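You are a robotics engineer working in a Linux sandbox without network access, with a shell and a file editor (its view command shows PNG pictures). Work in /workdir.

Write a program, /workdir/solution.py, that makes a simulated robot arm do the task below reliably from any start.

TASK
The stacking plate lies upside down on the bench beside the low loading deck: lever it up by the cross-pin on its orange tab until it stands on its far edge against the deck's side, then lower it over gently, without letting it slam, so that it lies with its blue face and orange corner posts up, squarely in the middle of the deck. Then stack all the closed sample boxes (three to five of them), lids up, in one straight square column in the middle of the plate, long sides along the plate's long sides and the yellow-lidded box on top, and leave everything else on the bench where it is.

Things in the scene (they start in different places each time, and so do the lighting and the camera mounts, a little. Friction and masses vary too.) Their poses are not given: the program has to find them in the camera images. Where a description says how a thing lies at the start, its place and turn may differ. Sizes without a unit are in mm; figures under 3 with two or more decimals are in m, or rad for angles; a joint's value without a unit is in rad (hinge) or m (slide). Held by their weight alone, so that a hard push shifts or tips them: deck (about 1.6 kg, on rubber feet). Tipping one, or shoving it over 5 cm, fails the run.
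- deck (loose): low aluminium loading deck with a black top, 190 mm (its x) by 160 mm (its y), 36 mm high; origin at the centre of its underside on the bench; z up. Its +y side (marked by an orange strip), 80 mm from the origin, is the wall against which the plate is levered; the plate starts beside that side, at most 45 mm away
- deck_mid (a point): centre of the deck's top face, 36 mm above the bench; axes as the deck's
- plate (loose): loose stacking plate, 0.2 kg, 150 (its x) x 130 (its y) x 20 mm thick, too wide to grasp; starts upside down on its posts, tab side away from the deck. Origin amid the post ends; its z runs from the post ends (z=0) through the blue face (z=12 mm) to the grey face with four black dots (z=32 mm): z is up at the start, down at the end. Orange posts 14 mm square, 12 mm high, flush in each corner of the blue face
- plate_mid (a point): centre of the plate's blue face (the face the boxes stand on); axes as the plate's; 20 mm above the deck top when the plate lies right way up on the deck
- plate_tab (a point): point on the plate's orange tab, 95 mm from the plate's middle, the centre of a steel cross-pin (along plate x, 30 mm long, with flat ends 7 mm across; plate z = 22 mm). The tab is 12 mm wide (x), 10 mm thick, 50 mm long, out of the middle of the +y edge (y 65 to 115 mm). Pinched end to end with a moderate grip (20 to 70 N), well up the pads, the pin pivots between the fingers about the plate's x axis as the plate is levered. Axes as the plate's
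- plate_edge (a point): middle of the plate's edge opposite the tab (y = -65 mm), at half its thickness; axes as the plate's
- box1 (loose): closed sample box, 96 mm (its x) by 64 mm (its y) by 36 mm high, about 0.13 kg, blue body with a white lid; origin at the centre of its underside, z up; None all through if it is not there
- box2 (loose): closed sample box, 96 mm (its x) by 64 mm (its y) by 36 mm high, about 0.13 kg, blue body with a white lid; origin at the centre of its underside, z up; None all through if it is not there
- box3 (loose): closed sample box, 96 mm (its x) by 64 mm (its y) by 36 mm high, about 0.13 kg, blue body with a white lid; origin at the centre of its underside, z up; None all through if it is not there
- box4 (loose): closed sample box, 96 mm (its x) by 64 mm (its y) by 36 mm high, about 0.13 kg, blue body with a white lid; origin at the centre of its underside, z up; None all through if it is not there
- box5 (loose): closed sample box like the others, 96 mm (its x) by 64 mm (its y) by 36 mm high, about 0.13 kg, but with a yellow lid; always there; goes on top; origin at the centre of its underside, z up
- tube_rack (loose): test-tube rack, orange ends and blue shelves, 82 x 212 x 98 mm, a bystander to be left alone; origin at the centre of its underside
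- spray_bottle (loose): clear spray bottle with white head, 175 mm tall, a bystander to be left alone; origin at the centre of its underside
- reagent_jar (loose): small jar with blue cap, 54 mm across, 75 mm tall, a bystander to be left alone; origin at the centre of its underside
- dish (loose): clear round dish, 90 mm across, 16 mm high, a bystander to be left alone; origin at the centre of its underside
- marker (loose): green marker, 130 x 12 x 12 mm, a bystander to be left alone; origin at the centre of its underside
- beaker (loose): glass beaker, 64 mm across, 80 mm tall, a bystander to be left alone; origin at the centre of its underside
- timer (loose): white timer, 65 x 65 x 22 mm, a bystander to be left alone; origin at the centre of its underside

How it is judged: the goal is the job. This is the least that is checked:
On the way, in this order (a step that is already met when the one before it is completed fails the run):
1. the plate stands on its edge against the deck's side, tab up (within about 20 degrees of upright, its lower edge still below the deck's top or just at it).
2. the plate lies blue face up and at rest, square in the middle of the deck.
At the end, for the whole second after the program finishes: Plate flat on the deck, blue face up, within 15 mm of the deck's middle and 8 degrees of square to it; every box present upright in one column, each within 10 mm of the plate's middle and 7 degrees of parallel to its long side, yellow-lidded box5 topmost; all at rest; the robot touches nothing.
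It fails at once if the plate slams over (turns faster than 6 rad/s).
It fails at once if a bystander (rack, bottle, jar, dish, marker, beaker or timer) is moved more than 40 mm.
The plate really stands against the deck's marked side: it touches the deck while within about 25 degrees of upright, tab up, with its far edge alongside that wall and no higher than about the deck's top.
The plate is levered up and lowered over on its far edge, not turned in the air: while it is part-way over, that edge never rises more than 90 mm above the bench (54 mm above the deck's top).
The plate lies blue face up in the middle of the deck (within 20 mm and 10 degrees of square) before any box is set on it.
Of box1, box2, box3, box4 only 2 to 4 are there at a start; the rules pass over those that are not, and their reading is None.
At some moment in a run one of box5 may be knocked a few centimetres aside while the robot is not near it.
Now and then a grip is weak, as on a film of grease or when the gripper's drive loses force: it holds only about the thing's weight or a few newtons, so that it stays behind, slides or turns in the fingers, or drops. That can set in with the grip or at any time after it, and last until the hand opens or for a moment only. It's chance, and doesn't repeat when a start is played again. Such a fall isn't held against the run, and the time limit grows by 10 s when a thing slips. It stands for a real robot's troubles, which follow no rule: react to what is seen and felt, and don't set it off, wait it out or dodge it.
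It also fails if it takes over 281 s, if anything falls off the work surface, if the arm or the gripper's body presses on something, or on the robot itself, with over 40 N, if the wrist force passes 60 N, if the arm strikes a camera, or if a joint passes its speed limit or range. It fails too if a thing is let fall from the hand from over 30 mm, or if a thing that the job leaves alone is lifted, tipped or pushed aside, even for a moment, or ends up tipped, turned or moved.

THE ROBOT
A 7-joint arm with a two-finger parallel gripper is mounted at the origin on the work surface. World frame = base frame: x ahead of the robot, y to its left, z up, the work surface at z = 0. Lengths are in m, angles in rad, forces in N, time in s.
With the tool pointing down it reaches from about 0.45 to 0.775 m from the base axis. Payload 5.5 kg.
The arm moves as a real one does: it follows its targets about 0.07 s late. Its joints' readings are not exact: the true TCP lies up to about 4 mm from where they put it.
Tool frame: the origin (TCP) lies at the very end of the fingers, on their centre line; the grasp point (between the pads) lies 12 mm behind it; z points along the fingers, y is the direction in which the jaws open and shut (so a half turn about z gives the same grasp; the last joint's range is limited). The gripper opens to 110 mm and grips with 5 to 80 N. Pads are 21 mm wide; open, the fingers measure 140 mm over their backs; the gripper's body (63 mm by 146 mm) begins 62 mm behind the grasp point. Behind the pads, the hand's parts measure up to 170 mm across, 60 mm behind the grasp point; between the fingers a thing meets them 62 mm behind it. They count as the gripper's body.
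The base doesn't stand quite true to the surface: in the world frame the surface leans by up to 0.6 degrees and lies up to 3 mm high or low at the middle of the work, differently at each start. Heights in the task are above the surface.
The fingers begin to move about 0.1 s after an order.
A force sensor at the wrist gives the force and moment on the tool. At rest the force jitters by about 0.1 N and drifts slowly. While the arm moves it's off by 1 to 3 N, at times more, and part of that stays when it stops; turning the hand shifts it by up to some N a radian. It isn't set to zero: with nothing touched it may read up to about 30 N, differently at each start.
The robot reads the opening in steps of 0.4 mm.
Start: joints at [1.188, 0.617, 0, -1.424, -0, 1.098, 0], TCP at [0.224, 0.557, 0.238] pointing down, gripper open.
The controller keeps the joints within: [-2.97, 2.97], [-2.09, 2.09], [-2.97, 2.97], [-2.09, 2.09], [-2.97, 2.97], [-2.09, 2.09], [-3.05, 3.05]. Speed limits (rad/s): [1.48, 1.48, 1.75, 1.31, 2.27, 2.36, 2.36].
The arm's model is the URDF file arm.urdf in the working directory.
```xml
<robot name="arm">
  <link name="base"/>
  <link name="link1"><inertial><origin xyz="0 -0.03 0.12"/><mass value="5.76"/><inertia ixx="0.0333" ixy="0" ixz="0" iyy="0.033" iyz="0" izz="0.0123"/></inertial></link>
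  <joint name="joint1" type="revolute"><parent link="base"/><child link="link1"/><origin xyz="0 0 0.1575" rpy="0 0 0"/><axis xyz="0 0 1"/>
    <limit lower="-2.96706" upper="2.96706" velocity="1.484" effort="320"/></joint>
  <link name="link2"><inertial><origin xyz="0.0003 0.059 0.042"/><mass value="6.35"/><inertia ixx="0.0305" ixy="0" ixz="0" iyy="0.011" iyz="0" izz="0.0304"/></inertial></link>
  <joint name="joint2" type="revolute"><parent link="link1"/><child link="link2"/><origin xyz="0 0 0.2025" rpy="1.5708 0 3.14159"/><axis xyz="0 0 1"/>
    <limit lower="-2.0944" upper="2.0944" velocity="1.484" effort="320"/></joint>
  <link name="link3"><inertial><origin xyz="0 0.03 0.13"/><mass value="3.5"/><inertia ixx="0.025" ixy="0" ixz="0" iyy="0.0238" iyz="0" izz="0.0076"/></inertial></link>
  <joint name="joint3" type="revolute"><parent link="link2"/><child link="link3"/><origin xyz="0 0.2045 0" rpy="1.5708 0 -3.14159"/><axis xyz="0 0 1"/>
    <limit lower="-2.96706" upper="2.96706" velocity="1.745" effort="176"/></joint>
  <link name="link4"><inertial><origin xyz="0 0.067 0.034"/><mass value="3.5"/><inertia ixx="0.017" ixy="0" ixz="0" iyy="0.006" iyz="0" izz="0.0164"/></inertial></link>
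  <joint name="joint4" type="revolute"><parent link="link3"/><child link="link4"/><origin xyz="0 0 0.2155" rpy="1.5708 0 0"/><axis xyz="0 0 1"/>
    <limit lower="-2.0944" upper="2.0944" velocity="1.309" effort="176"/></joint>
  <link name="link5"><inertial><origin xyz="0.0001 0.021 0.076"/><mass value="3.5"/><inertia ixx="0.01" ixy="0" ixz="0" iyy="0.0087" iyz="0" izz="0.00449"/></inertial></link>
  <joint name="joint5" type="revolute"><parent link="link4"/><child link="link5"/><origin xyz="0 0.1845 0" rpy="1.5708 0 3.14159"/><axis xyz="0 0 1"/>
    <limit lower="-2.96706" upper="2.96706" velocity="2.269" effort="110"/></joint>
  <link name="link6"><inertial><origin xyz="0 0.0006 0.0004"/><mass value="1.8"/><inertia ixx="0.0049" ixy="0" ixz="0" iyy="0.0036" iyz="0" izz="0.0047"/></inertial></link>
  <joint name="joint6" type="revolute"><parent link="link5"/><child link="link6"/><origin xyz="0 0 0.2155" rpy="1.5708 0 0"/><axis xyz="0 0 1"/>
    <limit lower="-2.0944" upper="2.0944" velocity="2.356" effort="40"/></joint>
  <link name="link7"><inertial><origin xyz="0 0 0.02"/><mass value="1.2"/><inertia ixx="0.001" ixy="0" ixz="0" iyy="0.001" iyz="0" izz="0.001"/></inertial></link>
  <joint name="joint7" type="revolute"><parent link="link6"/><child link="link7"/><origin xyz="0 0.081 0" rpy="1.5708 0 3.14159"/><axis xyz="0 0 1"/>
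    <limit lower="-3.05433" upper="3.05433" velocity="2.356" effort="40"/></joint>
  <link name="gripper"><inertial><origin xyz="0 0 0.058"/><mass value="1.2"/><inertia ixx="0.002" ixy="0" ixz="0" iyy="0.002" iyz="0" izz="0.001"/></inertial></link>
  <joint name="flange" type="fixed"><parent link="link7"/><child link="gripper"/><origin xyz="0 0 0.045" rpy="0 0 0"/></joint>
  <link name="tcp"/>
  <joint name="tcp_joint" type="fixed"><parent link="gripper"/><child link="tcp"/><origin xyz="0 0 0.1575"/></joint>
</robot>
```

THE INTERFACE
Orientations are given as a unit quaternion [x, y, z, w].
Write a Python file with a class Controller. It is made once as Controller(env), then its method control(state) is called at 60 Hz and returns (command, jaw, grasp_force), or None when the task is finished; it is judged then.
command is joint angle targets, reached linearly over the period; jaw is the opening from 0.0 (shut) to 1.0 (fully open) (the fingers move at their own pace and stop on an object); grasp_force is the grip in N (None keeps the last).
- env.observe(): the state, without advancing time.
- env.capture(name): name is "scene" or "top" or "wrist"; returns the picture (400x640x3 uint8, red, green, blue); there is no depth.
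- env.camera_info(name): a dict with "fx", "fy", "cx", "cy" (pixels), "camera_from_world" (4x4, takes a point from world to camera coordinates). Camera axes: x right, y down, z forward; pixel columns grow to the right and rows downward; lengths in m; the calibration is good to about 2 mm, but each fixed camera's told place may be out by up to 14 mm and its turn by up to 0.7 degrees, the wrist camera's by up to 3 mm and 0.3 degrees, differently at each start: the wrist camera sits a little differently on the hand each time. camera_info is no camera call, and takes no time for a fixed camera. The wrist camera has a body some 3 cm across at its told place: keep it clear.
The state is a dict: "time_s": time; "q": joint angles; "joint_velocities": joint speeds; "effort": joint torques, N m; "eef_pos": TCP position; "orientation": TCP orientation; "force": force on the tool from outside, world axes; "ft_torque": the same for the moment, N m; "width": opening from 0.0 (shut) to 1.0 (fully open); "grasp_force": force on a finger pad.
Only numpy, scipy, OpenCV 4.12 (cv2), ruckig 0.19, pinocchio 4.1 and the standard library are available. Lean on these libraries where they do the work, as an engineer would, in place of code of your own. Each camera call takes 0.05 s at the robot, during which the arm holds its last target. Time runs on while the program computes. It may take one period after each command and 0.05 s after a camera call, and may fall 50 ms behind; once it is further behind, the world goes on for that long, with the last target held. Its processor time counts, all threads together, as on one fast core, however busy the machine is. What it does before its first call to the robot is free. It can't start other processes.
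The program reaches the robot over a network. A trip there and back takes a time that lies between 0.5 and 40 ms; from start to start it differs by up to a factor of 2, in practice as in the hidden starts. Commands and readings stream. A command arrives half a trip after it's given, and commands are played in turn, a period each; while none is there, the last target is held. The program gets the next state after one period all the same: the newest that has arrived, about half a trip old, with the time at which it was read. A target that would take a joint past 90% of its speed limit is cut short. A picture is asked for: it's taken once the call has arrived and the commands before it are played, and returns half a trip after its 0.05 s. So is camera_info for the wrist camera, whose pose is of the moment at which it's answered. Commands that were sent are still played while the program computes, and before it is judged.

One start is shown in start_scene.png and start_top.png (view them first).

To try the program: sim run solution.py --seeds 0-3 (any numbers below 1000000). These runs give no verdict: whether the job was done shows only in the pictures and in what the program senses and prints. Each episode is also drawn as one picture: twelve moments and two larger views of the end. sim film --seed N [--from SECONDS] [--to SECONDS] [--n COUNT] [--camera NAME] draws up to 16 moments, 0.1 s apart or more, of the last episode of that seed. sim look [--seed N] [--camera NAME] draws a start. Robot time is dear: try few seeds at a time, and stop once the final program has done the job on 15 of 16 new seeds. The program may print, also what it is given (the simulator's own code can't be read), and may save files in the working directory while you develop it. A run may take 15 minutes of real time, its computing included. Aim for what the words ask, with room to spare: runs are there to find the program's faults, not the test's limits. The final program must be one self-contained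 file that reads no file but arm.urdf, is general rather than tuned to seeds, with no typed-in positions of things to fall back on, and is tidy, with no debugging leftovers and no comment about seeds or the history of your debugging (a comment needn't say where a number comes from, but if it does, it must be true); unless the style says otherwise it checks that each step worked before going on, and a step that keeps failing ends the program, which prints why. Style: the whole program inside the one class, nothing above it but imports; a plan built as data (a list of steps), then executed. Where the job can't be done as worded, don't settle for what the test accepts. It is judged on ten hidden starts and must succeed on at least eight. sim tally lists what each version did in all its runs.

View /workdir/start_scene.png

View /workdir/start_top.png

```bash
cd /workdir; ls -la; sim --help; sim run --help; sim look --help; sim film --help; nproc; python -V
```

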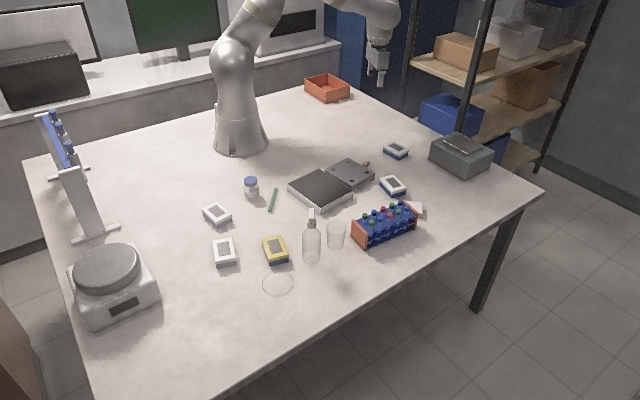

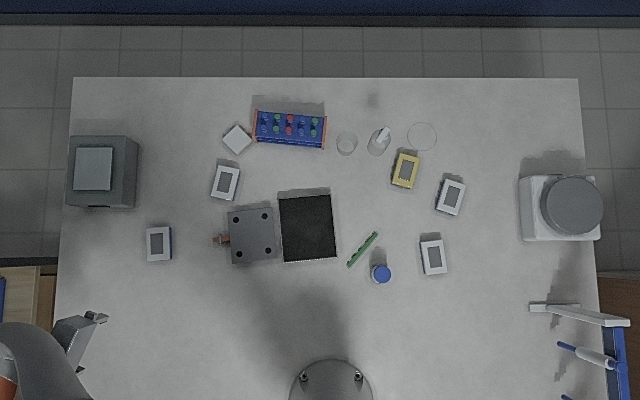

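```text
total 696
drwxr-xr-x  3 agent agent   4096 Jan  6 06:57 .
drwxr-xr-x 23 root  root    4096 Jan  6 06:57 ..
-rw-r--r--  1 agent agent   3287 Jan  1  1970 arm.urdf
drwxr-xr-x  2 agent agent   4096 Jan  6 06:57 pics
-rw-r--r--  1 agent agent 355785 Jan  1  1970 start_scene.png
-rw-r--r--  1 agent agent 339704 Jan  1  1970 start_top.png
usage: sim [-h] {run,look,film,tally} ...

positional arguments:
  {run,look,film,tally}

options:
  -h, --help            show this help message and exit
usage: sim run [-h] [--seeds SEEDS] [--film] program

positional arguments:
  program

options:
  -h, --help     show this help message and exit
  --seeds SEEDS
  --film
usage: sim look [-h] [--seed SEED] [--camera CAMERA]

options:
  -h, --help       show this help message and exit
  --seed SEED
  --camera CAMERA
usage: sim film [-h] [--seed SEED] [--from START] [--to STOP] [--n N]
                [--camera CAMERA]

options:
  -h, --help       show this help message and exit
  --seed SEED
  --from START
  --to STOP
  --n N
  --camera CAMERA
4
Python 3.13.15
```

```bash
cd /workdir; for s in 0 1 2 3 4 5; do sim look --seed $s --camera top; done; sim look --seed 0 --camera wrist; ls pics; sim tally
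```

```text
picture: /workdir/pics/look_1.png
picture: /workdir/pics/look_2.png
picture: /workdir/pics/look_3.png
picture: /workdir/pics/look_4.png
picture: /workdir/pics/look_5.png
picture: /workdir/pics/look_6.png
picture: /workdir/pics/look_7.png
look_1.png
look_2.png
look_3.png
look_4.png
look_5.png
look_6.png
look_7.png
no runs yet
```

```bash
cd /workdir; python -c "
import cv2,numpy as np
im=[cv2.imread(f'pics/look_{i}.png') for i in range(1,8)]
print([i.shape for i in im])
cv2.imwrite('m.png',np.vstack([np.hstack(im[0:2]),np.hstack(im[2:4]),np.hstack(im[4:6])]))"
```

View /workdir/m.png

View /workdir/pics/look_7.png

```text
[(400, 640, 3), (400, 640, 3), (400, 640, 3), (400, 640, 3), (400, 640, 3), (400, 640, 3), (400, 640, 3)]
```

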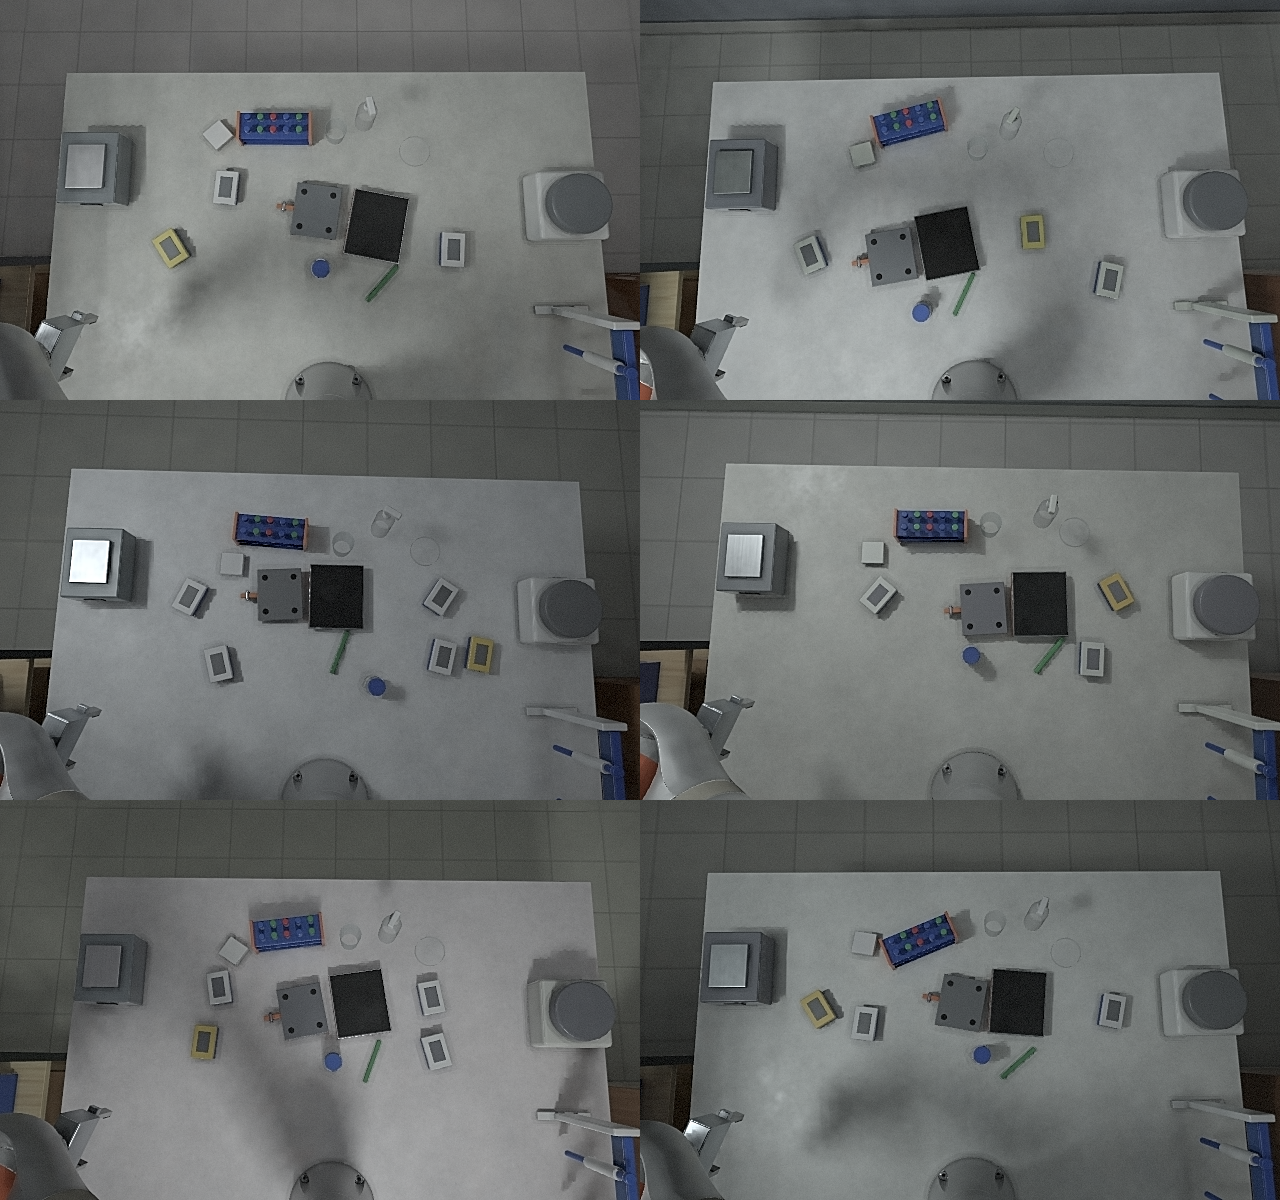

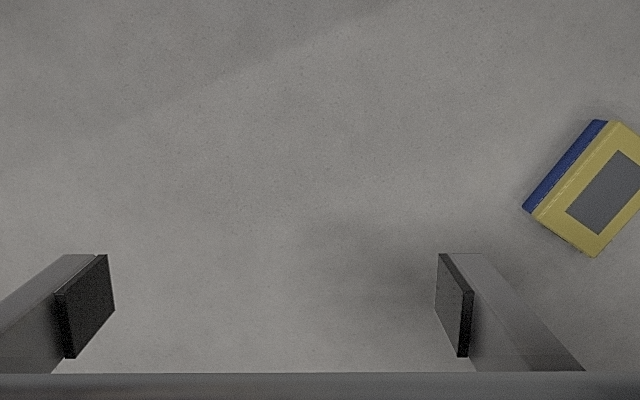

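```bash
mkdir -p /workdir/dev /workdir/data; cd /workdir; cat > dev/probe.py <<'EOF'
import numpy as np, cv2, pinocchio as pin, pickle, time
from scipy.spatial.transform import Rotation as Rot
class Controller:
    def __init__(s, env):
        s.env=env; s.m=pin.buildModelFromUrdf('arm.urdf'); s.d=s.m.createData(); s.f=s.m.getFrameId('tcp')
        s.st=env.observe(); s.q=np.array(s.st['q']); s.g=s.run(); s.jaw=1.; s.log=[]
    def control(s,st):
        s.st=st
        try: next(s.g)
        except StopIteration: return None
        return s.q,s.jaw,30.
    def fk(s,q):
        pin.framesForwardKinematics(s.m,s.d,q); return s.d.oMf[s.f].copy()
    def ik(s,p,R,q):
        q=q.copy()
        for _ in range(200):
            T=s.fk(q); e=np.r_[p-T.translation,pin.log3(R@T.rotation.T)]
            if np.linalg.norm(e)<1e-6: break
            J=pin.computeFrameJacobian(s.m,s.d,q,s.f,pin.LOCAL_WORLD_ALIGNED); J[:,2]=0
            dq=J.T@np.linalg.solve(J@J.T+1e-4*np.eye(6),e); q+=dq/max(1,abs(dq).max()/.2)
        return q
    def go(s,p,yaw):
        R=Rot.from_euler('z',yaw).as_matrix()@np.diag([-1.,1,-1])
        q0=s.q.copy(); q1=s.ik(np.array(p),R,q0); n=int(60*max(.6,abs(q1-q0).max()*2))
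        for i in range(n):
            u=(i+1)/n; s.q=q0+(q1-q0)*u**3*(10-15*u+6*u*u); yield
        for i in range(25): yield
    def shot(s,name):
        im=s.env.capture(name); ci=s.env.camera_info(name); s.log.append((name,im,ci,dict(s.st)))
        if name=='wrist':
            T=s.fk(np.array(s.st['q'])).homogeneous
            print(np.round(np.linalg.inv(T)@np.linalg.inv(ci['camera_from_world']),4), s.st['force'], s.st['eef_pos'],s.st['q']-s.q)
        else: print(name,ci, np.linalg.inv(ci['camera_from_world']))
        if len(s.log)==3: print(ci)
    def run(s):
        print(s.st, s.fk(s.q))
        s.shot('top'); s.shot('scene'); s.shot('wrist')
        for p,y in [((.5,.3,.25),0),((.5,.1,.25),0),((.5,-.1,.25),0),((.5,-.3,.25),0),((.55,0.05,.2),np.pi/2),((.55,0.05,.2),0),((.55,0.1,.2),-np.pi/2),((.55,0.1,.12),-np.pi/2)]:
            yield from s.go(p,y); s.shot('wrist')
        s.jaw=.4
        for i in range(60):
            yield
            if i%4==0: print(s.st['time_s'],s.st['width'])
        s.shot('wrist')
        pickle.dump(s.log,open('data/probe%d.pkl'%int(time.time()),'wb'))
EOF
time sim run dev/probe.py --seeds 0; ls data
```

```text
seed 0: ran (18.67 s)
  peaks (forces smoothed over 0.04 s; joint_speed as a share of its limit): {'wrist_N': 5.74, 'joint_speed': 0.63}
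  printed:
    {'time_s': 0.0, 'q': array([ 1.18799284e+00,  6.17296201e-01,  1.35979346e-05, -1.42439687e+00,
           -5.45218935e-08,  1.09827972e+00,  1.33188021e-05]), 'joint_velocities': array([-0.0010422 , -0.0003925 , -0.00095197,  0.0002848 ,  0.0007565 ,
            0.00229858,  0.00043803]), 'effort': array([-1.74704570e-01, -6.03414742e+01, -5.25141978e-01,  2.46889358e+01,
           -6.35444930e-01,  4.90543453e-03,  2.96285810e-02]), 'eef_pos': array([0.224119  , 0.55660667, 0.23751365]), 'orientation': array([-5.59676261e-01,  8.28710943e-01,  4.56549118e-04,  6.69003351e-04]), 'force': array([  4.41998357,   8.59792208, -14.40807119]), 'ft_torque': array([ 0.37597764, -0.04355098,  0.08822012]), 'grasp_force': 0.0, 'width': 1.0016923076923077}   R =
      -0.373524    -0.92762 0.000594957
      -0.927619    0.373525  0.00150382
    -0.00161721 9.82109e-06   -0.999999
      p = 0.224119 0.556605 0.237512
    
    top {'fx': 404.98919808058565, 'fy': 404.98919808058565, 'cx': 323.59806793018487, 'cy': 196.4144482780973, 'camera_from_world': array([[-0.01301498, -0.99990621, -0.00426339,  0.01885312],
           [-0.99132987,  0.01346065, -0.13070539,  0.58972393],
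           [ 0.13075052,  0.0025253 , -0.99141209,  1.12327775],
           [ 0.        ,  0.        ,  0.        ,  1.        ]])} [[-0.01301498 -0.99132987  0.13075052  0.43798716]
     [-0.99990621  0.01346065  0.0025253   0.00807667]
     [-0.00426339 -0.13070539 -0.99141209  1.19079162]
     [ 0.          0.          0.          1.        ]]
    scene {'fx': 416.7990457291226, 'fy': 416.7990457291226, 'cx': 321.58377646396104, 'cy': 198.62753764691297, 'camera_from_world': array([[ 0.62883345,  0.77749314,  0.00853851, -0.38135543],
           [ 0.48165374, -0.38089195, -0.78925978, -0.21199344],
           [-0.61039181,  0.50042555, -0.61400008,  1.82186429],
           [ 0.        ,  0.        ,  0.        ,  1.        ]])} [[ 0.62883345  0.48165374 -0.61039181  1.45396753]
     [ 0.77749314 -0.38089195  0.50042555 -0.69595281]
     [ 0.00853851 -0.78925978 -0.61400008  0.95456314]
     [ 0.          0.          0.          1.        ]]
    [[ 9.000e-04  9.627e-01  2.705e-01 -6.940e-02]
     [-1.000e+00  8.000e-04  5.000e-04 -1.590e-02]
     [ 3.000e-04 -2.705e-01  9.627e-01 -1.373e-01]
     [ 0.000e+00  0.000e+00  0.000e+00  1.000e+00]] [  4.41998357   8.59792208 -14.40807119] [0.224119   0.55660667 0.23751365] [0. 0. 0. 0. 0. 0. 0.]
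    {'fx': 443.4863430301984, 'fy': 443.4863430301984, 'cx': 317.25621943947004, 'cy': 190.36731118158568, 'camera_from_world': array([[ 9.27274482e-01, -3.74382067e-01, -3.21884900e-04,
            -1.51053788e-02],
           [-3.60505912e-01, -8.93137085e-01,  2.68964002e-01,
             5.43750984e-01],
           [-1.00982786e-01, -2.49287414e-01, -9.63150176e-01,
             5.41164780e-01],
           [ 0.00000000e+00,  0.00000000e+00,  0.00000000e+00,
             1.00000000e+00]])}
    [[ 9.000e-04  9.627e-01  2.705e-01 -6.950e-02]
     [-1.000e+00  8.000e-04  6.000e-04 -1.590e-02]
     [ 3.000e-04 -2.705e-01  9.627e-01 -1.374e-01]
     [ 0.000e+00  0.000e+00  0.000e+00  1.000e+00]] [  6.62878916   6.61351872 -14.4571761 ] [0.49999426 0.30001057 0.24999895] [1.27742887e-05 5.62266462e-06 7.56415707e-06 1.29737760e-06
     4.36307409e-07 2.37683273e-06 1.00871364e-05]
    [[ 9.000e-04  9.627e-01  2.705e-01 -6.940e-02]
     [-1.000e+00  8.000e-04  5.000e-04 -1.590e-02]
     [ 3.000e-04 -2.705e-01  9.627e-01 -1.373e-01]
     [ 0.000e+00  0.000e+00  0.000e+00  1.000e+00]] [  6.63587022   6.58587583 -14.49115651] [0.50001185 0.10000002 0.25000756] [-1.45018828e-06  1.20304678e-06 -4.13035207e-06  1.94296169e-05
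      6.12369691e-06 -3.37618635e-06  4.33841123e-06]
    [[ 9.000e-04  9.627e-01  2.705e-01 -6.940e-02]
     [-1.000e+00  8.000e-04  6.000e-04 -1.580e-02]
     [ 3.000e-04 -2.705e-01  9.627e-01 -1.374e-01]
     [ 0.000e+00  0.000e+00  0.000e+00  1.000e+00]] [  6.56494674   6.67934926 -14.56091111] [ 0.50000046 -0.10001034  0.25000087] [-5.51841489e-06  2.35139266e-06 -1.04638597e-05  1.54676993e-06
     -4.22237648e-06 -2.84478019e-06  6.33304769e-06]
    [[ 9.000e-04  9.627e-01  2.705e-01 -6.940e-02]
     [-1.000e+00  8.000e-04  6.000e-04 -1.580e-02]
     [ 3.000e-04 -2.705e-01  9.627e-01 -1.374e-01]
     [ 0.000e+00  0.000e+00  0.000e+00  1.000e+00]] [  6.44058192   6.56894094 -14.2864598 ] [ 0.50000118 -0.30000116  0.24999811] [-8.72746020e-07  5.28576113e-06 -2.69905263e-06 -1.39366781e-06
      5.04425167e-06 -6.58129889e-06  2.28482742e-06]
    [[ 9.000e-04  9.627e-01  2.705e-01 -6.950e-02]
     [-1.000e+00  8.000e-04  6.000e-04 -1.580e-02]
     [ 3.000e-04 -2.705e-01  9.627e-01 -1.373e-01]
     [ 0.000e+00  0.000e+00  0.000e+00  1.000e+00]] [  3.4652779    8.53604094 -14.63396846] [0.55000407 0.04999499 0.20000338] [-5.65472446e-06  1.46951912e-06 -5.17740263e-06  7.83133918e-06
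      4.03113338e-06  5.64000369e-06  8.65611896e-06]
    [[ 9.000e-04  9.627e-01  2.705e-01 -6.940e-02]
     [-1.000e+00  8.000e-04  6.000e-04 -1.590e-02]
     [ 3.000e-04 -2.705e-01  9.627e-01 -1.373e-01]
     [ 0.000e+00  0.000e+00  0.000e+00  1.000e+00]] [  6.58106327   6.44707202 -14.26539624] [0.55000245 0.04999864 0.20000553] [ 8.87555322e-06 -6.21913780e-06 -7.32707121e-06  1.38539505e-06
     -9.09135238e-06  2.86996886e-06  1.18361080e-06]
    [[ 9.000e-04  9.627e-01  2.705e-01 -6.940e-02]
     [-1.000e+00  8.000e-04  6.000e-04 -1.590e-02]
     [ 3.000e-04 -2.705e-01  9.627e-01 -1.373e-01]
     [ 0.000e+00  0.000e+00  0.000e+00  1.000e+00]] [  4.3798906    3.26854326 -14.50852364] [0.55000468 0.09999215 0.20000299] [-1.30176328e-05 -2.91620992e-06 -2.76360079e-06 -8.88165235e-07
      1.92132424e-06 -6.28046673e-06  6.77075130e-06]
    [[ 9.000e-04  9.627e-01  2.705e-01 -6.940e-02]
     [-1.000e+00  8.000e-04  6.000e-04 -1.580e-02]
     [ 3.000e-04 -2.705e-01  9.627e-01 -1.373e-01]
     [ 0.000e+00  0.000e+00  0.000e+00  1.000e+00]] [  4.42412343   3.46659845 -14.35220409] [0.54999876 0.09999895 0.120004  ] [-4.49330043e-06 -7.25392421e-06  2.30278839e-06 -5.49459820e-06
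      2.35410293e-06  5.85407301e-06 -1.03960126e-05]
    16.3333 1.0016923076923077
    16.4 1.0016923076923077
    16.4667 0.9185067873303168
    16.5333 0.707076923076923
    16.6 0.49218099547511307
    16.6667 0.42285972850678727
    16.7333 0.40552941176470586
    16.8 0.40206334841628955
    16.8667 0.40206334841628955
    16.9333 0.3985972850678733
    17.0 0.3985972850678733
    17.0667 0.3985972850678733
    17.1333 0.3985972850678733
    17.2 0.3985972850678733
    17.2667 0.3985972850678733
    [[ 9.000e-04  9.627e-01  2.705e-01 -6.940e-02]
     [-1.000e+00  8.000e-04  6.000e-04 -1.590e-02]
     [ 3.000e-04 -2.705e-01  9.627e-01 -1.374e-01]
     [ 0.000e+00  0.000e+00  0.000e+00  1.000e+00]] [  4.45305415   3.33013975 -14.35408904] [0.5500059  0.0999918  0.11999421] [ 5.00515447e-06  1.60980277e-05 -2.16474411e-05  5.82790778e-06
      3.89486560e-06 -1.17717488e-05 -1.53808332e-05]
seed 0 drawn, picture: /workdir/pics/film_1_0.png
1 run
probe1799218838.pkl

real	0m44.325s
user	0m0.081s
sys	0m0.028s
```

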